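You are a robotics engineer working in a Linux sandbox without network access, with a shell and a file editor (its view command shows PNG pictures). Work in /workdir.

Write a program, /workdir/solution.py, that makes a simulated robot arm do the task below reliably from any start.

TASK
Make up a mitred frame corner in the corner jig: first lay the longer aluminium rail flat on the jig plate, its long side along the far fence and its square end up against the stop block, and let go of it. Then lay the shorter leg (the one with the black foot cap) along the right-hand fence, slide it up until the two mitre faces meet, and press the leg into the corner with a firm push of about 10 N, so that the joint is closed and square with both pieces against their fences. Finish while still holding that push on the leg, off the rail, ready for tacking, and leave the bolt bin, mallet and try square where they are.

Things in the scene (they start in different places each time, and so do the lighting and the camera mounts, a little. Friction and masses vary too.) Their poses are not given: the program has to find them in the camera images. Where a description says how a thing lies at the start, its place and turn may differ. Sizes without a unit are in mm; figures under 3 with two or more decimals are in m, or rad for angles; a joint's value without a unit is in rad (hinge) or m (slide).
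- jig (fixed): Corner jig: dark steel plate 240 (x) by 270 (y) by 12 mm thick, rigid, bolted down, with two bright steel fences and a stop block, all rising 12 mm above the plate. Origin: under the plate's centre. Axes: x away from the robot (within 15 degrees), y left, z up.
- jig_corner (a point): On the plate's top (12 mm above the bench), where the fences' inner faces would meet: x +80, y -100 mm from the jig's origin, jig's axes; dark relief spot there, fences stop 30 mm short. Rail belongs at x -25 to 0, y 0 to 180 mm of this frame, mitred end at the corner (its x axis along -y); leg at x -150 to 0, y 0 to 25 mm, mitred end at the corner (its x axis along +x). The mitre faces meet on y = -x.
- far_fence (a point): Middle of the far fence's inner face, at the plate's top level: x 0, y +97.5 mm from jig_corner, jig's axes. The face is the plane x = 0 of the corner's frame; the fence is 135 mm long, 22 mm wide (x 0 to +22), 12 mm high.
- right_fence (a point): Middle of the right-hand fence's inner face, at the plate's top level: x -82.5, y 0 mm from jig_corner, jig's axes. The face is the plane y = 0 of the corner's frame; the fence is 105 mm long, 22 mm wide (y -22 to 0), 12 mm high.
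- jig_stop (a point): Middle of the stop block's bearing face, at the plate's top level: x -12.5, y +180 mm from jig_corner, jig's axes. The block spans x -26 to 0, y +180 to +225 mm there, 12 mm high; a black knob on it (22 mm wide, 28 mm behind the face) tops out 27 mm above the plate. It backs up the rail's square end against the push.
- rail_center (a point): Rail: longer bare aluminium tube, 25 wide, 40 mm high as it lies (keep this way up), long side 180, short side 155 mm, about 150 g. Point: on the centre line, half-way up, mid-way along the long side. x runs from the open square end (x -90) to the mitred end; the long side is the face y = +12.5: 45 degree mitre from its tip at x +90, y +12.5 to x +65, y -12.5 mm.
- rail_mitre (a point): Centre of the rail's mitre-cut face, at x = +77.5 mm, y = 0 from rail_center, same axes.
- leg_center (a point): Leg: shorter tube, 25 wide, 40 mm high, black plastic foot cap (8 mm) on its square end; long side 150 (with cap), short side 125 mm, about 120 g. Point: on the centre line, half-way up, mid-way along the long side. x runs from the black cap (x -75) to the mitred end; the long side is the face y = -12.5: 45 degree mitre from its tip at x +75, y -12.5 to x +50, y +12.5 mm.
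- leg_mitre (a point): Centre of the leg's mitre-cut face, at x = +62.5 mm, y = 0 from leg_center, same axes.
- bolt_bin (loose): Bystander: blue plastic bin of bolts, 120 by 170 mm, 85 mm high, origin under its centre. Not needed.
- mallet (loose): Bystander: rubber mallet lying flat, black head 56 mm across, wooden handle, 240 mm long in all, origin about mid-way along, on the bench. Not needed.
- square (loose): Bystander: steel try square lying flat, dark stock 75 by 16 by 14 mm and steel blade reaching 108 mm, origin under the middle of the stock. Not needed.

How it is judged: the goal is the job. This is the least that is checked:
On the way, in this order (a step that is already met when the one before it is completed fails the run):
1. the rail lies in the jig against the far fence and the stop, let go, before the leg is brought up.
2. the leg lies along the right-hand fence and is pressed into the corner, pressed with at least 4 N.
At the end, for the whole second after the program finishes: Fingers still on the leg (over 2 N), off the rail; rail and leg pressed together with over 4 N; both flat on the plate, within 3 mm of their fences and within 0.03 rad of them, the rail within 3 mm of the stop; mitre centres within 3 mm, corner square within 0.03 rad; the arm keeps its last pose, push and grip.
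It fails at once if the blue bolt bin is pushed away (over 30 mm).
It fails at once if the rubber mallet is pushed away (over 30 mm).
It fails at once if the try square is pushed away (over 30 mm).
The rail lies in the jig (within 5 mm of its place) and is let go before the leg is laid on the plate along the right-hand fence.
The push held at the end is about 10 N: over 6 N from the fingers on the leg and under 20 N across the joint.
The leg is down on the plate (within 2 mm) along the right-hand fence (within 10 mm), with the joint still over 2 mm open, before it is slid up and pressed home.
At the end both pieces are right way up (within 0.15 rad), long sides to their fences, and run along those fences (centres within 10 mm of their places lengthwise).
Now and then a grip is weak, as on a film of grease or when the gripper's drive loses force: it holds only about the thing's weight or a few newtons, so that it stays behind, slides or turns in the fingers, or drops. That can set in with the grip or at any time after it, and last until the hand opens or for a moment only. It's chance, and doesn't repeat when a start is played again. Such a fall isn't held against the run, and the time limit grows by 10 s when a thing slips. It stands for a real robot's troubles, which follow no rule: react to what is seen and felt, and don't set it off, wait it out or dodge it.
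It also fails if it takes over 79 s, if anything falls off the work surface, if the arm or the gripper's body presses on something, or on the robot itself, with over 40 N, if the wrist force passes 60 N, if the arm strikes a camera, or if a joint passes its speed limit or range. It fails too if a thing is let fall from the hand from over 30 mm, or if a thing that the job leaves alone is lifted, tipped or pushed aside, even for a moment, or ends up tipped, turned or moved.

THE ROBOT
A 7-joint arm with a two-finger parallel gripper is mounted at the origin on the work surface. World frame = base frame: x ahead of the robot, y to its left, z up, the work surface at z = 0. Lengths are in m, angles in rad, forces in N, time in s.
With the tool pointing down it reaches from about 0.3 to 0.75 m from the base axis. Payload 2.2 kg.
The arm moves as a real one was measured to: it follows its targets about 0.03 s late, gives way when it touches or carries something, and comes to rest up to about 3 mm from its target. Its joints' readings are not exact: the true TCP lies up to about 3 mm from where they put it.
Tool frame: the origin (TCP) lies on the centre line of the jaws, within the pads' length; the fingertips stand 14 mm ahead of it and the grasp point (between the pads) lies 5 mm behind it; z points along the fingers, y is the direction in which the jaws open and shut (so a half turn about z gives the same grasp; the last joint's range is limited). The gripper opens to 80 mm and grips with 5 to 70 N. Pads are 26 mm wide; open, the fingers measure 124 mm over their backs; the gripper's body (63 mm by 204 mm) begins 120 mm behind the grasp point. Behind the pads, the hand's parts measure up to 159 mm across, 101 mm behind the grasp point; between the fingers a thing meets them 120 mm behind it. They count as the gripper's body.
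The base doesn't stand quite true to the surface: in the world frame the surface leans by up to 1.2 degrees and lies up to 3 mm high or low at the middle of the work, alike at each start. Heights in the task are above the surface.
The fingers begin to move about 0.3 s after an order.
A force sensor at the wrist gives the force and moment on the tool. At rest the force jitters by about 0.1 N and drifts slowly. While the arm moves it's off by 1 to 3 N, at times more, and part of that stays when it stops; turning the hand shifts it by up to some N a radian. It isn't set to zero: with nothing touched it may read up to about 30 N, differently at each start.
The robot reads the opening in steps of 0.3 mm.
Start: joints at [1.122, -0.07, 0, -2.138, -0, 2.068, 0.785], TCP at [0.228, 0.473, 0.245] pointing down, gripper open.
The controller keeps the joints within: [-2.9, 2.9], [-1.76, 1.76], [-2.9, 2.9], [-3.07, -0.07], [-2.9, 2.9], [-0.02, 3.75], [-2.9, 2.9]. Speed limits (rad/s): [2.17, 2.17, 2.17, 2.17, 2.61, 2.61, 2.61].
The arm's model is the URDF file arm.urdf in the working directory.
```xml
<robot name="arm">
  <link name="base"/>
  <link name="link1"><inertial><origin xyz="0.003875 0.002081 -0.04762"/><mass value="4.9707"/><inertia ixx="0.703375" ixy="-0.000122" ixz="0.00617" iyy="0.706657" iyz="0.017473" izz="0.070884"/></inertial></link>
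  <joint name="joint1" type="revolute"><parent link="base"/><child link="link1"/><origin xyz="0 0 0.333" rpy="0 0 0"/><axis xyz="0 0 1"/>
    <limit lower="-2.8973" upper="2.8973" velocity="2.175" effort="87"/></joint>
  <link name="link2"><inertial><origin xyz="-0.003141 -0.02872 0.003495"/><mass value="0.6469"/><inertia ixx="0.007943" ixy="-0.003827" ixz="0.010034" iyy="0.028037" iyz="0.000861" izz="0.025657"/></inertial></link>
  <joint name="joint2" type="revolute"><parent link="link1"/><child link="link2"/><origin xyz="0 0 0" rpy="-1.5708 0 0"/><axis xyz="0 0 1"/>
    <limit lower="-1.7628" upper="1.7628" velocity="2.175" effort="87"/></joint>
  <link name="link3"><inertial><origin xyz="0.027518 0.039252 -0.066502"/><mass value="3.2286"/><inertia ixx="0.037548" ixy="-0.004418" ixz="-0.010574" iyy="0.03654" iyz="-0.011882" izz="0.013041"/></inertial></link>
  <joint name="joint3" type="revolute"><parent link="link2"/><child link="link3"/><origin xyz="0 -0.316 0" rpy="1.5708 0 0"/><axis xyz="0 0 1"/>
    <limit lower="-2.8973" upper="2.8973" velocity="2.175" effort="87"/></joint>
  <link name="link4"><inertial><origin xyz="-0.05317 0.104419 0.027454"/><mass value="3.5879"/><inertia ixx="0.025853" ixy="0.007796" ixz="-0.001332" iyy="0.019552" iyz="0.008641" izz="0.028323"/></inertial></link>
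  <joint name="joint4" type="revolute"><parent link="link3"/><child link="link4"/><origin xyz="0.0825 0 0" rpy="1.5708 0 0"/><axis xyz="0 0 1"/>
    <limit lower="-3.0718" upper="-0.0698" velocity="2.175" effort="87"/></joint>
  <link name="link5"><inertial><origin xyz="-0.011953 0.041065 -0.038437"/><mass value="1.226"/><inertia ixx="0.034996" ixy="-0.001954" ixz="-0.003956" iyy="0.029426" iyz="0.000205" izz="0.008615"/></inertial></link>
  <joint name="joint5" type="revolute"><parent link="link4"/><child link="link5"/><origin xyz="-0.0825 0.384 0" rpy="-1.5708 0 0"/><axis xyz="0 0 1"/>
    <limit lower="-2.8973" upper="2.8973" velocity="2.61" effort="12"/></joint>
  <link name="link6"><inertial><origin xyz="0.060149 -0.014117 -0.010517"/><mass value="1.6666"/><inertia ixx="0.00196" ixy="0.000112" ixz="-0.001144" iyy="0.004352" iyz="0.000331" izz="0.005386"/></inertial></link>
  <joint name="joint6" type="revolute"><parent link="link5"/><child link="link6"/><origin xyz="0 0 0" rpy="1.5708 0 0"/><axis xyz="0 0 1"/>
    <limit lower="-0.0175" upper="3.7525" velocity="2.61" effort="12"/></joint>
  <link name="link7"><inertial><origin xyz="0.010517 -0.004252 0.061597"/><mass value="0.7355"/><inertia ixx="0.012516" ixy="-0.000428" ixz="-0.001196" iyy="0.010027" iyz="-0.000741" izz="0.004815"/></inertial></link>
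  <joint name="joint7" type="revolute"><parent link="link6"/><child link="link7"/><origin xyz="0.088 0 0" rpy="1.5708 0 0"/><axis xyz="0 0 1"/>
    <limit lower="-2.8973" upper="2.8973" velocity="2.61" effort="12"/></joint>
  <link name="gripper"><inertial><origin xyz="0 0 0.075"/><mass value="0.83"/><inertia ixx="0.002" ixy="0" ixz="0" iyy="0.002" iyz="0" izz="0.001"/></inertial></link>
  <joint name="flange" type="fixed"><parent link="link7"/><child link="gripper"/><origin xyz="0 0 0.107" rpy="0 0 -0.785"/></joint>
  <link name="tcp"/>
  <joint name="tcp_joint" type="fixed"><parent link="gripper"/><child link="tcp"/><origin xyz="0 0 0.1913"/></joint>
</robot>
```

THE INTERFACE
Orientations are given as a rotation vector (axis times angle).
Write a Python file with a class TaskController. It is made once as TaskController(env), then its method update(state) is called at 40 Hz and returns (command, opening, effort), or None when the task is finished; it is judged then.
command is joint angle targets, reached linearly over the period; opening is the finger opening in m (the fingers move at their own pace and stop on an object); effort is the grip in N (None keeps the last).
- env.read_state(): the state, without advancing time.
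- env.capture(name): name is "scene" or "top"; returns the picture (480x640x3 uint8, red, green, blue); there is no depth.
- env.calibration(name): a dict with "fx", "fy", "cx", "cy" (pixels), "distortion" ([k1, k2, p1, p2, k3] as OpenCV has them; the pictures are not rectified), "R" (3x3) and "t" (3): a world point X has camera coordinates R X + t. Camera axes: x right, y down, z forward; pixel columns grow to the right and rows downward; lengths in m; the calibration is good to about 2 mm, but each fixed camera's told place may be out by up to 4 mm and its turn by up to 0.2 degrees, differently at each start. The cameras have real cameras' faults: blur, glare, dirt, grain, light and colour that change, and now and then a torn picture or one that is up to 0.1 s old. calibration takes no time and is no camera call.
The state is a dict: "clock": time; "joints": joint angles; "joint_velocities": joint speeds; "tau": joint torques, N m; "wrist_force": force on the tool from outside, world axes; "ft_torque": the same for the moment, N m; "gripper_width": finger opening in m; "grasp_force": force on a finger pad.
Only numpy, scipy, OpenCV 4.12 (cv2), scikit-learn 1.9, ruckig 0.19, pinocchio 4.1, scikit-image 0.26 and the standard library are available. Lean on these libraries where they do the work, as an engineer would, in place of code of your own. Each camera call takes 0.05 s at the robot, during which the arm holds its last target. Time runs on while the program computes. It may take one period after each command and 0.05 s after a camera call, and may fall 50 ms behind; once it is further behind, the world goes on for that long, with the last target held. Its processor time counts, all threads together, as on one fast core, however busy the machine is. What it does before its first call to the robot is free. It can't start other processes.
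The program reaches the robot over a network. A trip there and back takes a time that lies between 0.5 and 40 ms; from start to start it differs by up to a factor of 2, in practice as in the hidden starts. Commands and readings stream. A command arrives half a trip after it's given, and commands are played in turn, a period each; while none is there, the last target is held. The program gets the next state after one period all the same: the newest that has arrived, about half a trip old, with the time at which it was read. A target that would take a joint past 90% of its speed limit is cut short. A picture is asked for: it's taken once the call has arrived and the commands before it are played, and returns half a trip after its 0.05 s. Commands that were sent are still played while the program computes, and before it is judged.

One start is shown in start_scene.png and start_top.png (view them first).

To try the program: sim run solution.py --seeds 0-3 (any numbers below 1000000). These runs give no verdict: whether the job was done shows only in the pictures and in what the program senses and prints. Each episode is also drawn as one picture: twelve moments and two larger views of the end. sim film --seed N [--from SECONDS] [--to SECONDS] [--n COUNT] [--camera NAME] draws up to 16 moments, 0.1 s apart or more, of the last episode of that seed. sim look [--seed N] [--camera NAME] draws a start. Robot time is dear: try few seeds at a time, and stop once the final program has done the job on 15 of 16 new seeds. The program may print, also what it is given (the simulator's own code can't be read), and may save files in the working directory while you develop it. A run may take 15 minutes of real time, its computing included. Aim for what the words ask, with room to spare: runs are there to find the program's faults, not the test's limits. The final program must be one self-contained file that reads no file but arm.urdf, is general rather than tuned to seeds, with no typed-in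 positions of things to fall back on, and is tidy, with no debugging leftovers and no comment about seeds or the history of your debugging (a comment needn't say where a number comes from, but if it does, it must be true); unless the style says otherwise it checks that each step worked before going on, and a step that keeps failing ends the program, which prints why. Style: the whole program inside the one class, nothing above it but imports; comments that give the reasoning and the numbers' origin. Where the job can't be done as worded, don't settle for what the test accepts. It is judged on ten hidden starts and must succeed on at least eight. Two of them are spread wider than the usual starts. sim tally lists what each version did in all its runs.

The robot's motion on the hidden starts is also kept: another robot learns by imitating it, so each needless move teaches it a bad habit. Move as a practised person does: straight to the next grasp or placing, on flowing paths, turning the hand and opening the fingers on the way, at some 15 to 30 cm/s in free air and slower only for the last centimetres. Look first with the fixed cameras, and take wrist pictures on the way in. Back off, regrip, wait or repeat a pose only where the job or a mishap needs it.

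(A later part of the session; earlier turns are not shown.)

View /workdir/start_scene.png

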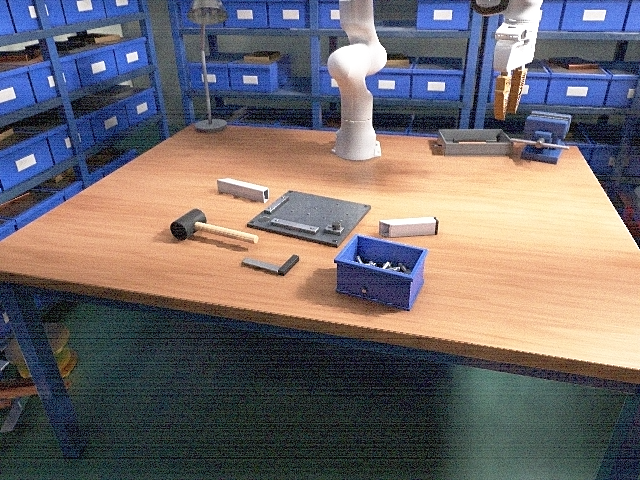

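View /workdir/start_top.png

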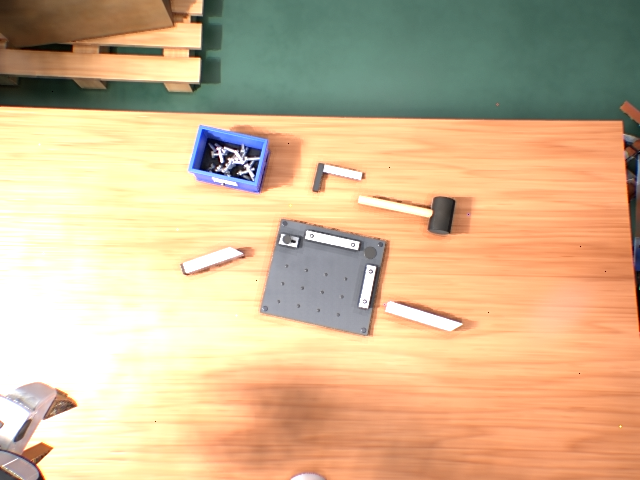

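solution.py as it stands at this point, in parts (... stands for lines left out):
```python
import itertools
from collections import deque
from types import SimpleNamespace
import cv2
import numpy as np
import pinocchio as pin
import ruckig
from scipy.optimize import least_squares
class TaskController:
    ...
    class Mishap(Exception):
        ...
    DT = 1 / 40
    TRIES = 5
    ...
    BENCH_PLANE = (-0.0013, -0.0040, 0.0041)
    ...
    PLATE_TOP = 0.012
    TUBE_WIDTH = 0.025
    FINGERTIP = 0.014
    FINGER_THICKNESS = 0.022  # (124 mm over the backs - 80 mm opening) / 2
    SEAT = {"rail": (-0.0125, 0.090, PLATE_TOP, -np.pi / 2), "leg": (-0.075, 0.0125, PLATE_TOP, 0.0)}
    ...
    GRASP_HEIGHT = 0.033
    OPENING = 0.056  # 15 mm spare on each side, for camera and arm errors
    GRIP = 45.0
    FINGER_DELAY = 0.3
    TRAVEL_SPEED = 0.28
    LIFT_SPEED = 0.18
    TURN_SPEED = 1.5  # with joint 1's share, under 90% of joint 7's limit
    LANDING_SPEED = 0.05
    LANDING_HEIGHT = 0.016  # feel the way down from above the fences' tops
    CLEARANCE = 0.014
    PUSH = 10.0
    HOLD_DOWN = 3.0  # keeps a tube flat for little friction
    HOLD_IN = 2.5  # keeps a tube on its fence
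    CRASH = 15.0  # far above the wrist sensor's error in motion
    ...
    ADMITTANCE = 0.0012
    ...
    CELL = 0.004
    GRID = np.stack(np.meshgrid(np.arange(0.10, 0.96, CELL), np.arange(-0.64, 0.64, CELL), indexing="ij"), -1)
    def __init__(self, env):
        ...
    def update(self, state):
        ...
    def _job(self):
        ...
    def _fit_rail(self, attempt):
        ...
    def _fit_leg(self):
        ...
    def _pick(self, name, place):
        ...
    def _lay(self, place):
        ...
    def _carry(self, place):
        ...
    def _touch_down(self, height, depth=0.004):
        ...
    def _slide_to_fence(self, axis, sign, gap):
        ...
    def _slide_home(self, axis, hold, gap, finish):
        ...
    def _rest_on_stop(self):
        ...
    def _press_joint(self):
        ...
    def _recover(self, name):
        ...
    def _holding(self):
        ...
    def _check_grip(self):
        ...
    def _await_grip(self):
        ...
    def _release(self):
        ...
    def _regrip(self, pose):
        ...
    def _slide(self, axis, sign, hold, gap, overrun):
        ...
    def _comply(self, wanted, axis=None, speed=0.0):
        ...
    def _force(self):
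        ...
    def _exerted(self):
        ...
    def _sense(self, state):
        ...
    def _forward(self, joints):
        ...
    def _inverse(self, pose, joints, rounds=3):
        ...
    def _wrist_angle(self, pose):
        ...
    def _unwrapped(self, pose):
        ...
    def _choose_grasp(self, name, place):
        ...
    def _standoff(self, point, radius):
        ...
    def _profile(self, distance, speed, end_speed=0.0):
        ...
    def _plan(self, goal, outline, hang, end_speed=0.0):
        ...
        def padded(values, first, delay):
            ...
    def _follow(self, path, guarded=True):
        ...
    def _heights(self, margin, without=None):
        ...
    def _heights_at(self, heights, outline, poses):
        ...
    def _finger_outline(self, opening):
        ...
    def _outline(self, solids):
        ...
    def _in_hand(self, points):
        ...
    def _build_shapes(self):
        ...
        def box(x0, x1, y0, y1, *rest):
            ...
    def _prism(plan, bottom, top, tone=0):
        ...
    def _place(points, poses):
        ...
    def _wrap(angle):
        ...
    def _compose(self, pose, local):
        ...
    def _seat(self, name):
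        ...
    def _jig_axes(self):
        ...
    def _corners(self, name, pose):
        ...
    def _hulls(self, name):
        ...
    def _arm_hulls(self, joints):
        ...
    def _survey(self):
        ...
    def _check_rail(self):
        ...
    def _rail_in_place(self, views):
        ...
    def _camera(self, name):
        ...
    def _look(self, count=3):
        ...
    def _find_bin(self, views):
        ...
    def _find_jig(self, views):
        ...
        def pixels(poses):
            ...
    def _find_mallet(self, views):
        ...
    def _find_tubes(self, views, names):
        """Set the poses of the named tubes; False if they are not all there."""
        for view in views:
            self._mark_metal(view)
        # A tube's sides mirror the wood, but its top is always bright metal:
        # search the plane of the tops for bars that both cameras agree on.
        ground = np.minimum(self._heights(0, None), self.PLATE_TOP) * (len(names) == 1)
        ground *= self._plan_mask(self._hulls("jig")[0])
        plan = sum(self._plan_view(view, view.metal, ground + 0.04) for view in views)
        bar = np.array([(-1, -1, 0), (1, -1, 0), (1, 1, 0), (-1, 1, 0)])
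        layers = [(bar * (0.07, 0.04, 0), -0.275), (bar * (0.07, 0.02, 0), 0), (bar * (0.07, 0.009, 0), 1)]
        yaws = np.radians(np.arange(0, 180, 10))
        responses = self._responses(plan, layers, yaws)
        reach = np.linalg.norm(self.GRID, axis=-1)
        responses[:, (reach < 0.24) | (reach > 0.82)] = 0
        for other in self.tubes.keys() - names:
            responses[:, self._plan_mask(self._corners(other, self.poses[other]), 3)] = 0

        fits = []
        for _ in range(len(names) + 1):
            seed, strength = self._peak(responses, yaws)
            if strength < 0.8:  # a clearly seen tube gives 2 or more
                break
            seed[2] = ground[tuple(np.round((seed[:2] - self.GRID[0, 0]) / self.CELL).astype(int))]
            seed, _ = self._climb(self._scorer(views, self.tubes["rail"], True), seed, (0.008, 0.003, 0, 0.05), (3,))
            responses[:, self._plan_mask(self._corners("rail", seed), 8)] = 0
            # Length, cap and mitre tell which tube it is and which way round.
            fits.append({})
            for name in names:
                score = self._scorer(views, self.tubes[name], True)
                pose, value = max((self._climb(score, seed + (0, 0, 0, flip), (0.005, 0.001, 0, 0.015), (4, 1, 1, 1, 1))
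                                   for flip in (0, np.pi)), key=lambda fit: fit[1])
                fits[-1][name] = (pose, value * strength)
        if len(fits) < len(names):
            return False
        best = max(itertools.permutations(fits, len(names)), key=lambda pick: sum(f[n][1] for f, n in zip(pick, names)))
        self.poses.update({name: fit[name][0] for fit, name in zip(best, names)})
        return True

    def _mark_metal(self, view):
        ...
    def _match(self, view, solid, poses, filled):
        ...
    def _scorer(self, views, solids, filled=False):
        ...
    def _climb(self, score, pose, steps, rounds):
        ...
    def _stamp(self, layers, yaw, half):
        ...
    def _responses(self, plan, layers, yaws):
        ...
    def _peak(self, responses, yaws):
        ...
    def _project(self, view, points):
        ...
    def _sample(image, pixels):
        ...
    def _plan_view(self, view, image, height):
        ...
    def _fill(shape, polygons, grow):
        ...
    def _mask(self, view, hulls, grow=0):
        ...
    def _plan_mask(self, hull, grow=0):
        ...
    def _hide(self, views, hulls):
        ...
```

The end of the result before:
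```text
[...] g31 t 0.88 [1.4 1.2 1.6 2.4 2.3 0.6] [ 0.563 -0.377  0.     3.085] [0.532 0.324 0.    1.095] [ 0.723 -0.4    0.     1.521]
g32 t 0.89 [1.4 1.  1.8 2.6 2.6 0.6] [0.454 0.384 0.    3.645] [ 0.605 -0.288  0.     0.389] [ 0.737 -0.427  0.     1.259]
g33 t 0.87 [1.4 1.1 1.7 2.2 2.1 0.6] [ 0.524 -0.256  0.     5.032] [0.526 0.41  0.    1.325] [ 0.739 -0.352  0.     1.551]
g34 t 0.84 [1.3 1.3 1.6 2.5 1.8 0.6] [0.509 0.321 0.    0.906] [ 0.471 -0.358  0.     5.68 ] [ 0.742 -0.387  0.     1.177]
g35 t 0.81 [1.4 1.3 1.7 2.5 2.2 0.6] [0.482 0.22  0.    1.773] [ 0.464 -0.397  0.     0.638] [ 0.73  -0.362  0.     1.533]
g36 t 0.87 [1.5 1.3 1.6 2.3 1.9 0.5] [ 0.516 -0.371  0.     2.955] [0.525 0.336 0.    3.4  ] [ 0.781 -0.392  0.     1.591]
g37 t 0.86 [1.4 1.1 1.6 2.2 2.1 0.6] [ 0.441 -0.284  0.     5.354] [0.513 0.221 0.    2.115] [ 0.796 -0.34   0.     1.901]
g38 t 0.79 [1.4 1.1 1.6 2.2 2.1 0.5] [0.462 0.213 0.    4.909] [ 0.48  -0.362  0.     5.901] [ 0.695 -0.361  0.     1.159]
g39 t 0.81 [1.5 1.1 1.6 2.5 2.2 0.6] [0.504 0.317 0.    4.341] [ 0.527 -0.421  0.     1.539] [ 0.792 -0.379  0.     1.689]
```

View /workdir/pics/o0.png

```bash
cd /workdir; cat > devtail.py <<'E'

import pickle, os, sys
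_Base = TaskController
class _Env:
    def __init__(s, env): s.e=env; s.pics=[]
    def read_state(s): return s.e.read_state()
    def calibration(s,n): return s.e.calibration(n)
    def capture(s,n):
        p=s.e.capture(n); s.pics.append((n,p)); return p
class TaskController(_Base):
    FAULT = None
    def __init__(s, env):
        super().__init__(_Env(env)); s.log=[]; s.st0=s.state; s.notes=[]; s.fault=None
    def _stack(s):
        g=s.job; n=[]
        while g is not None and hasattr(g,'gi_code'): n.append(g.gi_code.co_name); g=g.gi_yieldfrom
        return '/'.join(x.strip('_') for x in n[1:])
    def _survey(s):
        super()._survey(); s.first=dict(s.poses); print({k:np.round(v,3).tolist() for k,v in s.poses.items() if k in('jig','rail','leg')})
    def _touch_down(s,*a):
        r=yield from super()._touch_down(*a); print('  %.1f down early %.1f'%(s.state['clock'],r*1e3)); return r
    def _slide(s,axis,sign,hold,gap,over):
        r=yield from super()._slide(axis,sign,hold,gap,over); print('  %.1f slide'%s.state['clock'],axis,sign,'err',None if r is None else round((r-gap)*1e3,1)); return r
    def _rail_in_place(s,v):
        r=super()._rail_in_place(v); d=s.poses['rail']-s._seat('rail'); print('  rail check',r,(d[:3]@s._jig_axes()*1e3).round(1),round(d[3],3)); return r
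    def _inject(s,out): return out
    def update(s,st):
        out=super().update(st)
        if out is not None: out=s._inject(out)
        s.log.append(dict(st,tag=s._stack(),target=s.target.copy(),hand=s.hand.copy(),tare=s.tare.copy(),R=s._forward(st['joints']).rotation.copy(),op=s.opening,qc=s.joints.copy()))
        if out is None:
            n=len([f for f in os.listdir('data') if f.startswith('r')])
            P=s.env.pics; e=s.env.e
            end={c:e.capture(c) for c in('top','scene')}
            after=[e.read_state()]
            pickle.dump(dict(log=s.log,poses=s.poses,first=getattr(s,'first',None),shift=s.shift,pics=P[6:],end=end,st=s.st0,top=[p for _,p in P[:3]],scene=[p for _,p in P[3:6]],cal_top=e.calibration('top'),cal_scene=e.calibration('scene')),open(f'data/r{n:03d}.pkl','wb'))
            print('saved',n)
        return out
E
sed -i 's/if strength < 0.8:  # a clearly seen tube gives 2 or more/if strength < 1.0:  # a tube gives about 1.2 per camera that sees it/' solution.py
cat solution.py devtail.py > dev.py; sim run dev.py --seeds 0
```

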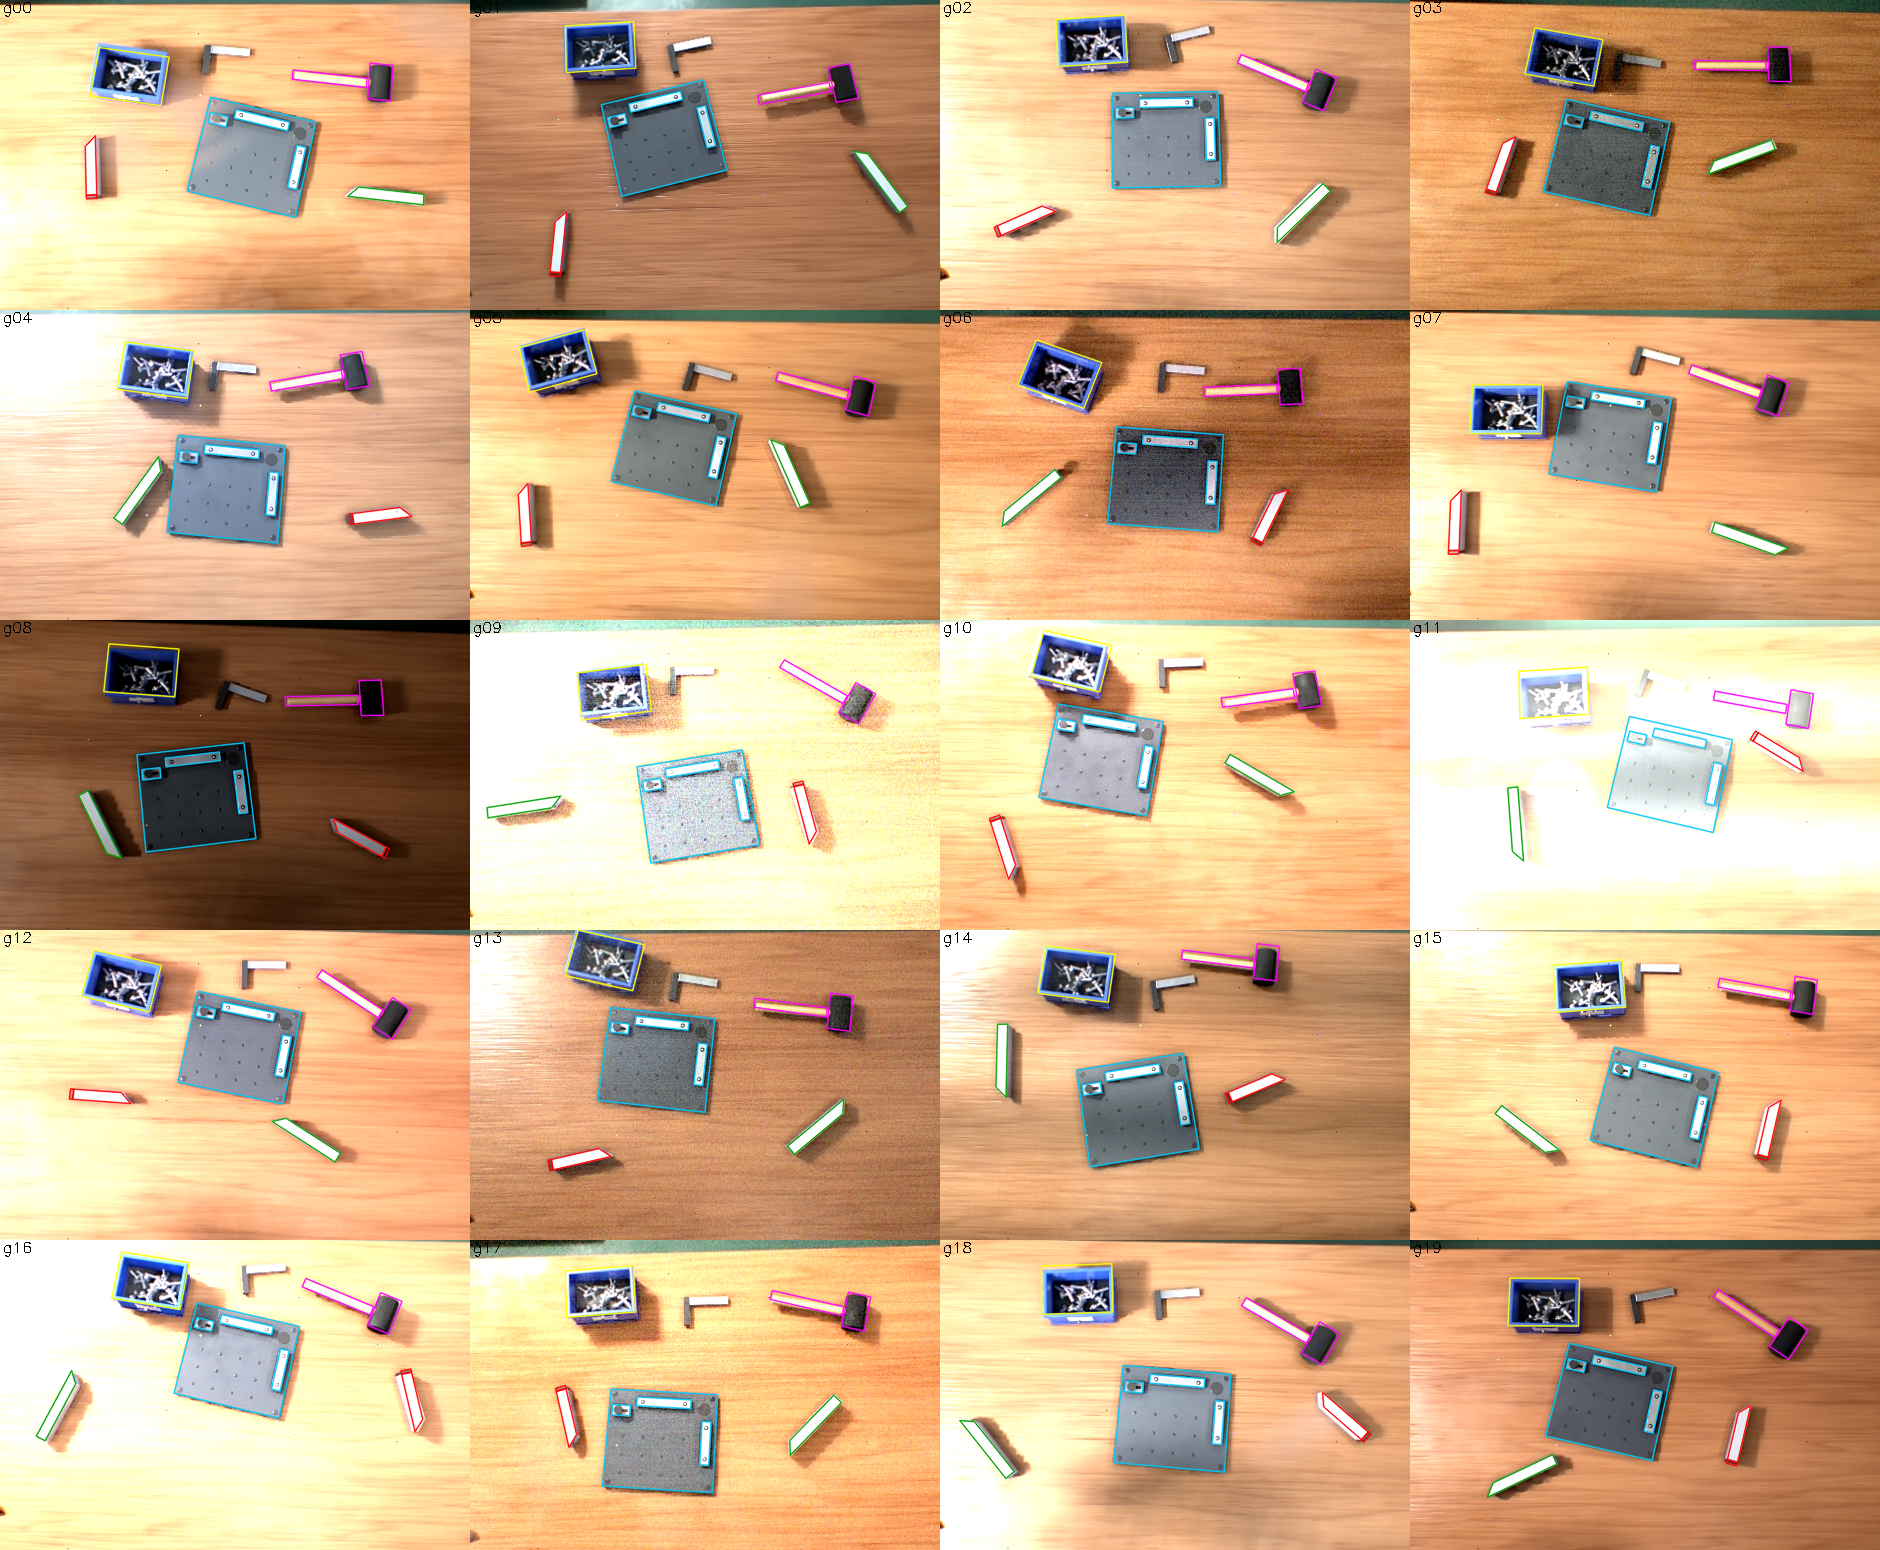

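```text
seed 0: ran (30.95 s, 0.47 s of it while the program computed)
  peaks (forces smoothed over 0.04 s; joint_speed as a share of its limit): {'wrist_N': 9.98, 'joint_speed': 0.68}
  printed:
    {'jig': [0.603, -0.188, 0.0, -0.244], 'rail': [0.451, -0.387, 0.0, 1.456], 'leg': [0.522, 0.317, 0.0, 0.069]}
      8.6 down early 8.6
    At 8.6 s, rail: it came down on something 9 mm too high.
      9.9 down early 9.8
      rail check False [-91.6  25.3   0. ] 6.293
      16.2 down early 0.0
      17.2 slide 0 1 err -1.1
      17.9 slide 1 1 err -0.2
      rail check True [-0.4 -0.   0. ] 0.009
      25.4 down early -0.2
      26.4 slide 1 -1 err 3.6
      27.8 slide 0 1 err 2.2
    Done: the corner is closed and held with 9.5 N.
    saved 0
seed 0 drawn, picture: /workdir/pics/film_42_0.png
1 run
```

View /workdir/pics/film_42_0.png

```bash
cd /workdir; cat > lg.py <<'E'
import pickle,numpy as np,sys,pinocchio as pin
np.set_printoptions(precision=1,suppress=True,linewidth=220,floatmode='fixed',sign=' ')
d=pickle.load(open('data/r%03d.pkl'%int(sys.argv[1]),'rb')); a,b=float(sys.argv[2]),float(sys.argv[3]); k=int(sys.argv[4])
j=d['poses']['jig']; R=pin.rpy.rpyToMatrix(0,0,j[3]); L=d['log']; f0=L[0]['wrist_force']; m0=L[0]['ft_torque']
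for l in [l for l in L if a<=l['clock']<=b][::k]:
    e=pin.log3(l['R']@pin.rpy.rpyToMatrix(np.pi,0,l['target'][3]).T)@R
    print('%.2f'%l['clock'],l['tag'][-22:].ljust(22),'p',(l['hand'][:3]-j[:3])@R*1e3,'t-p',(l['target']-l['hand'])[:3]@R*1e3,'rot',e*1e3,'F',(l['wrist_force']-f0)@R,'Ft',(l['wrist_force']-l['tare'])@R,'M',(l['ft_torque']-m0)@R*100,'w%.1f g%.0f'%(l['gripper_width']*1e3,l['grasp_force']))
E
python3 lg.py 0 4.5 10 3; echo; python3 lg.py 0 15.2 19 3;echo;  python3 lg.py 0 24.5 31 4
```

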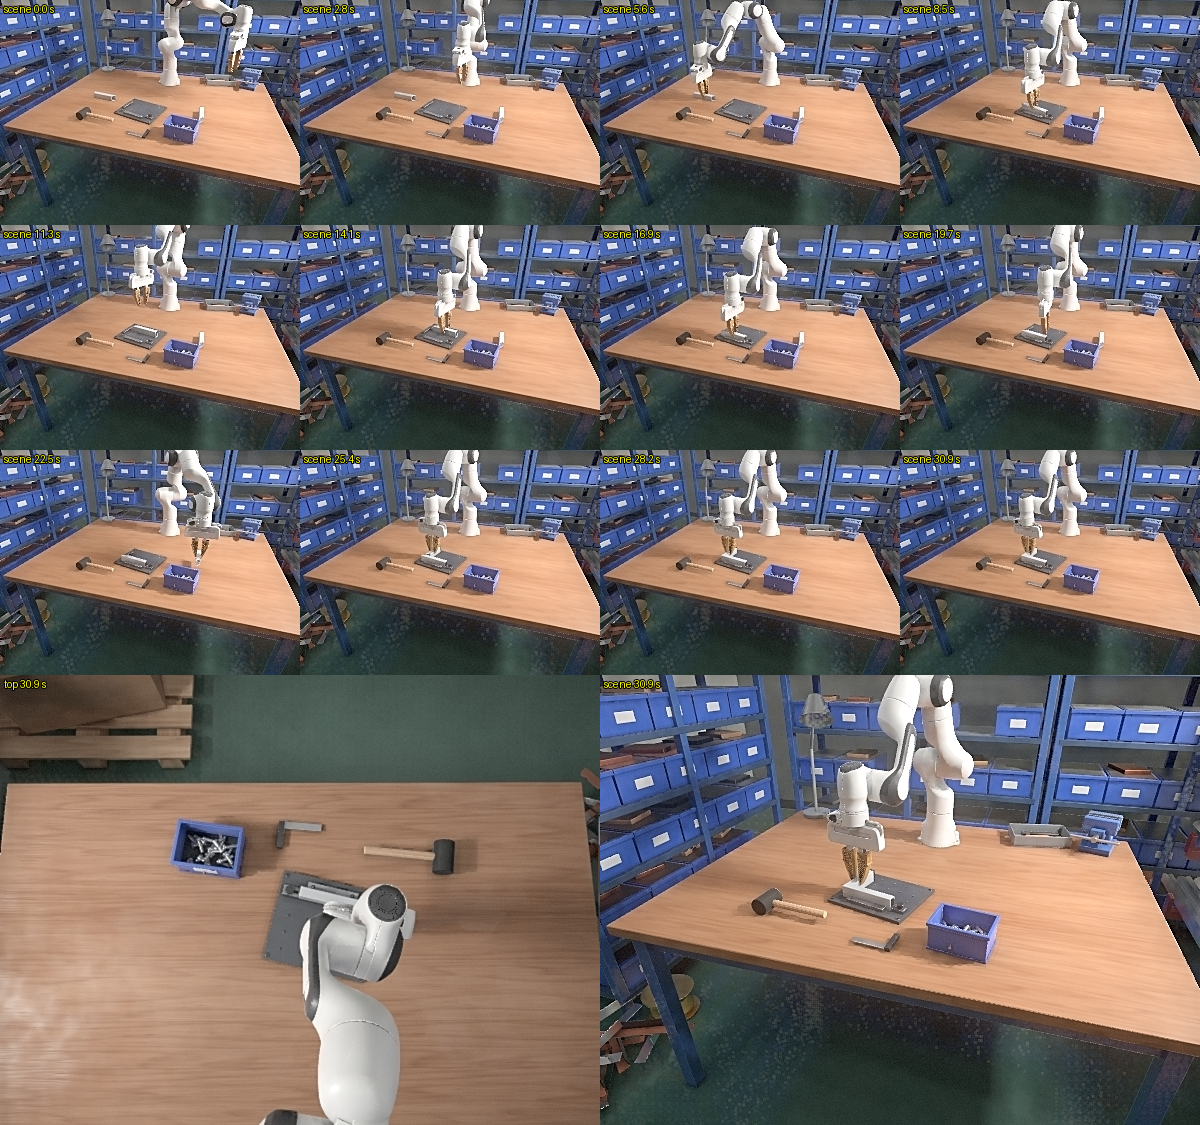

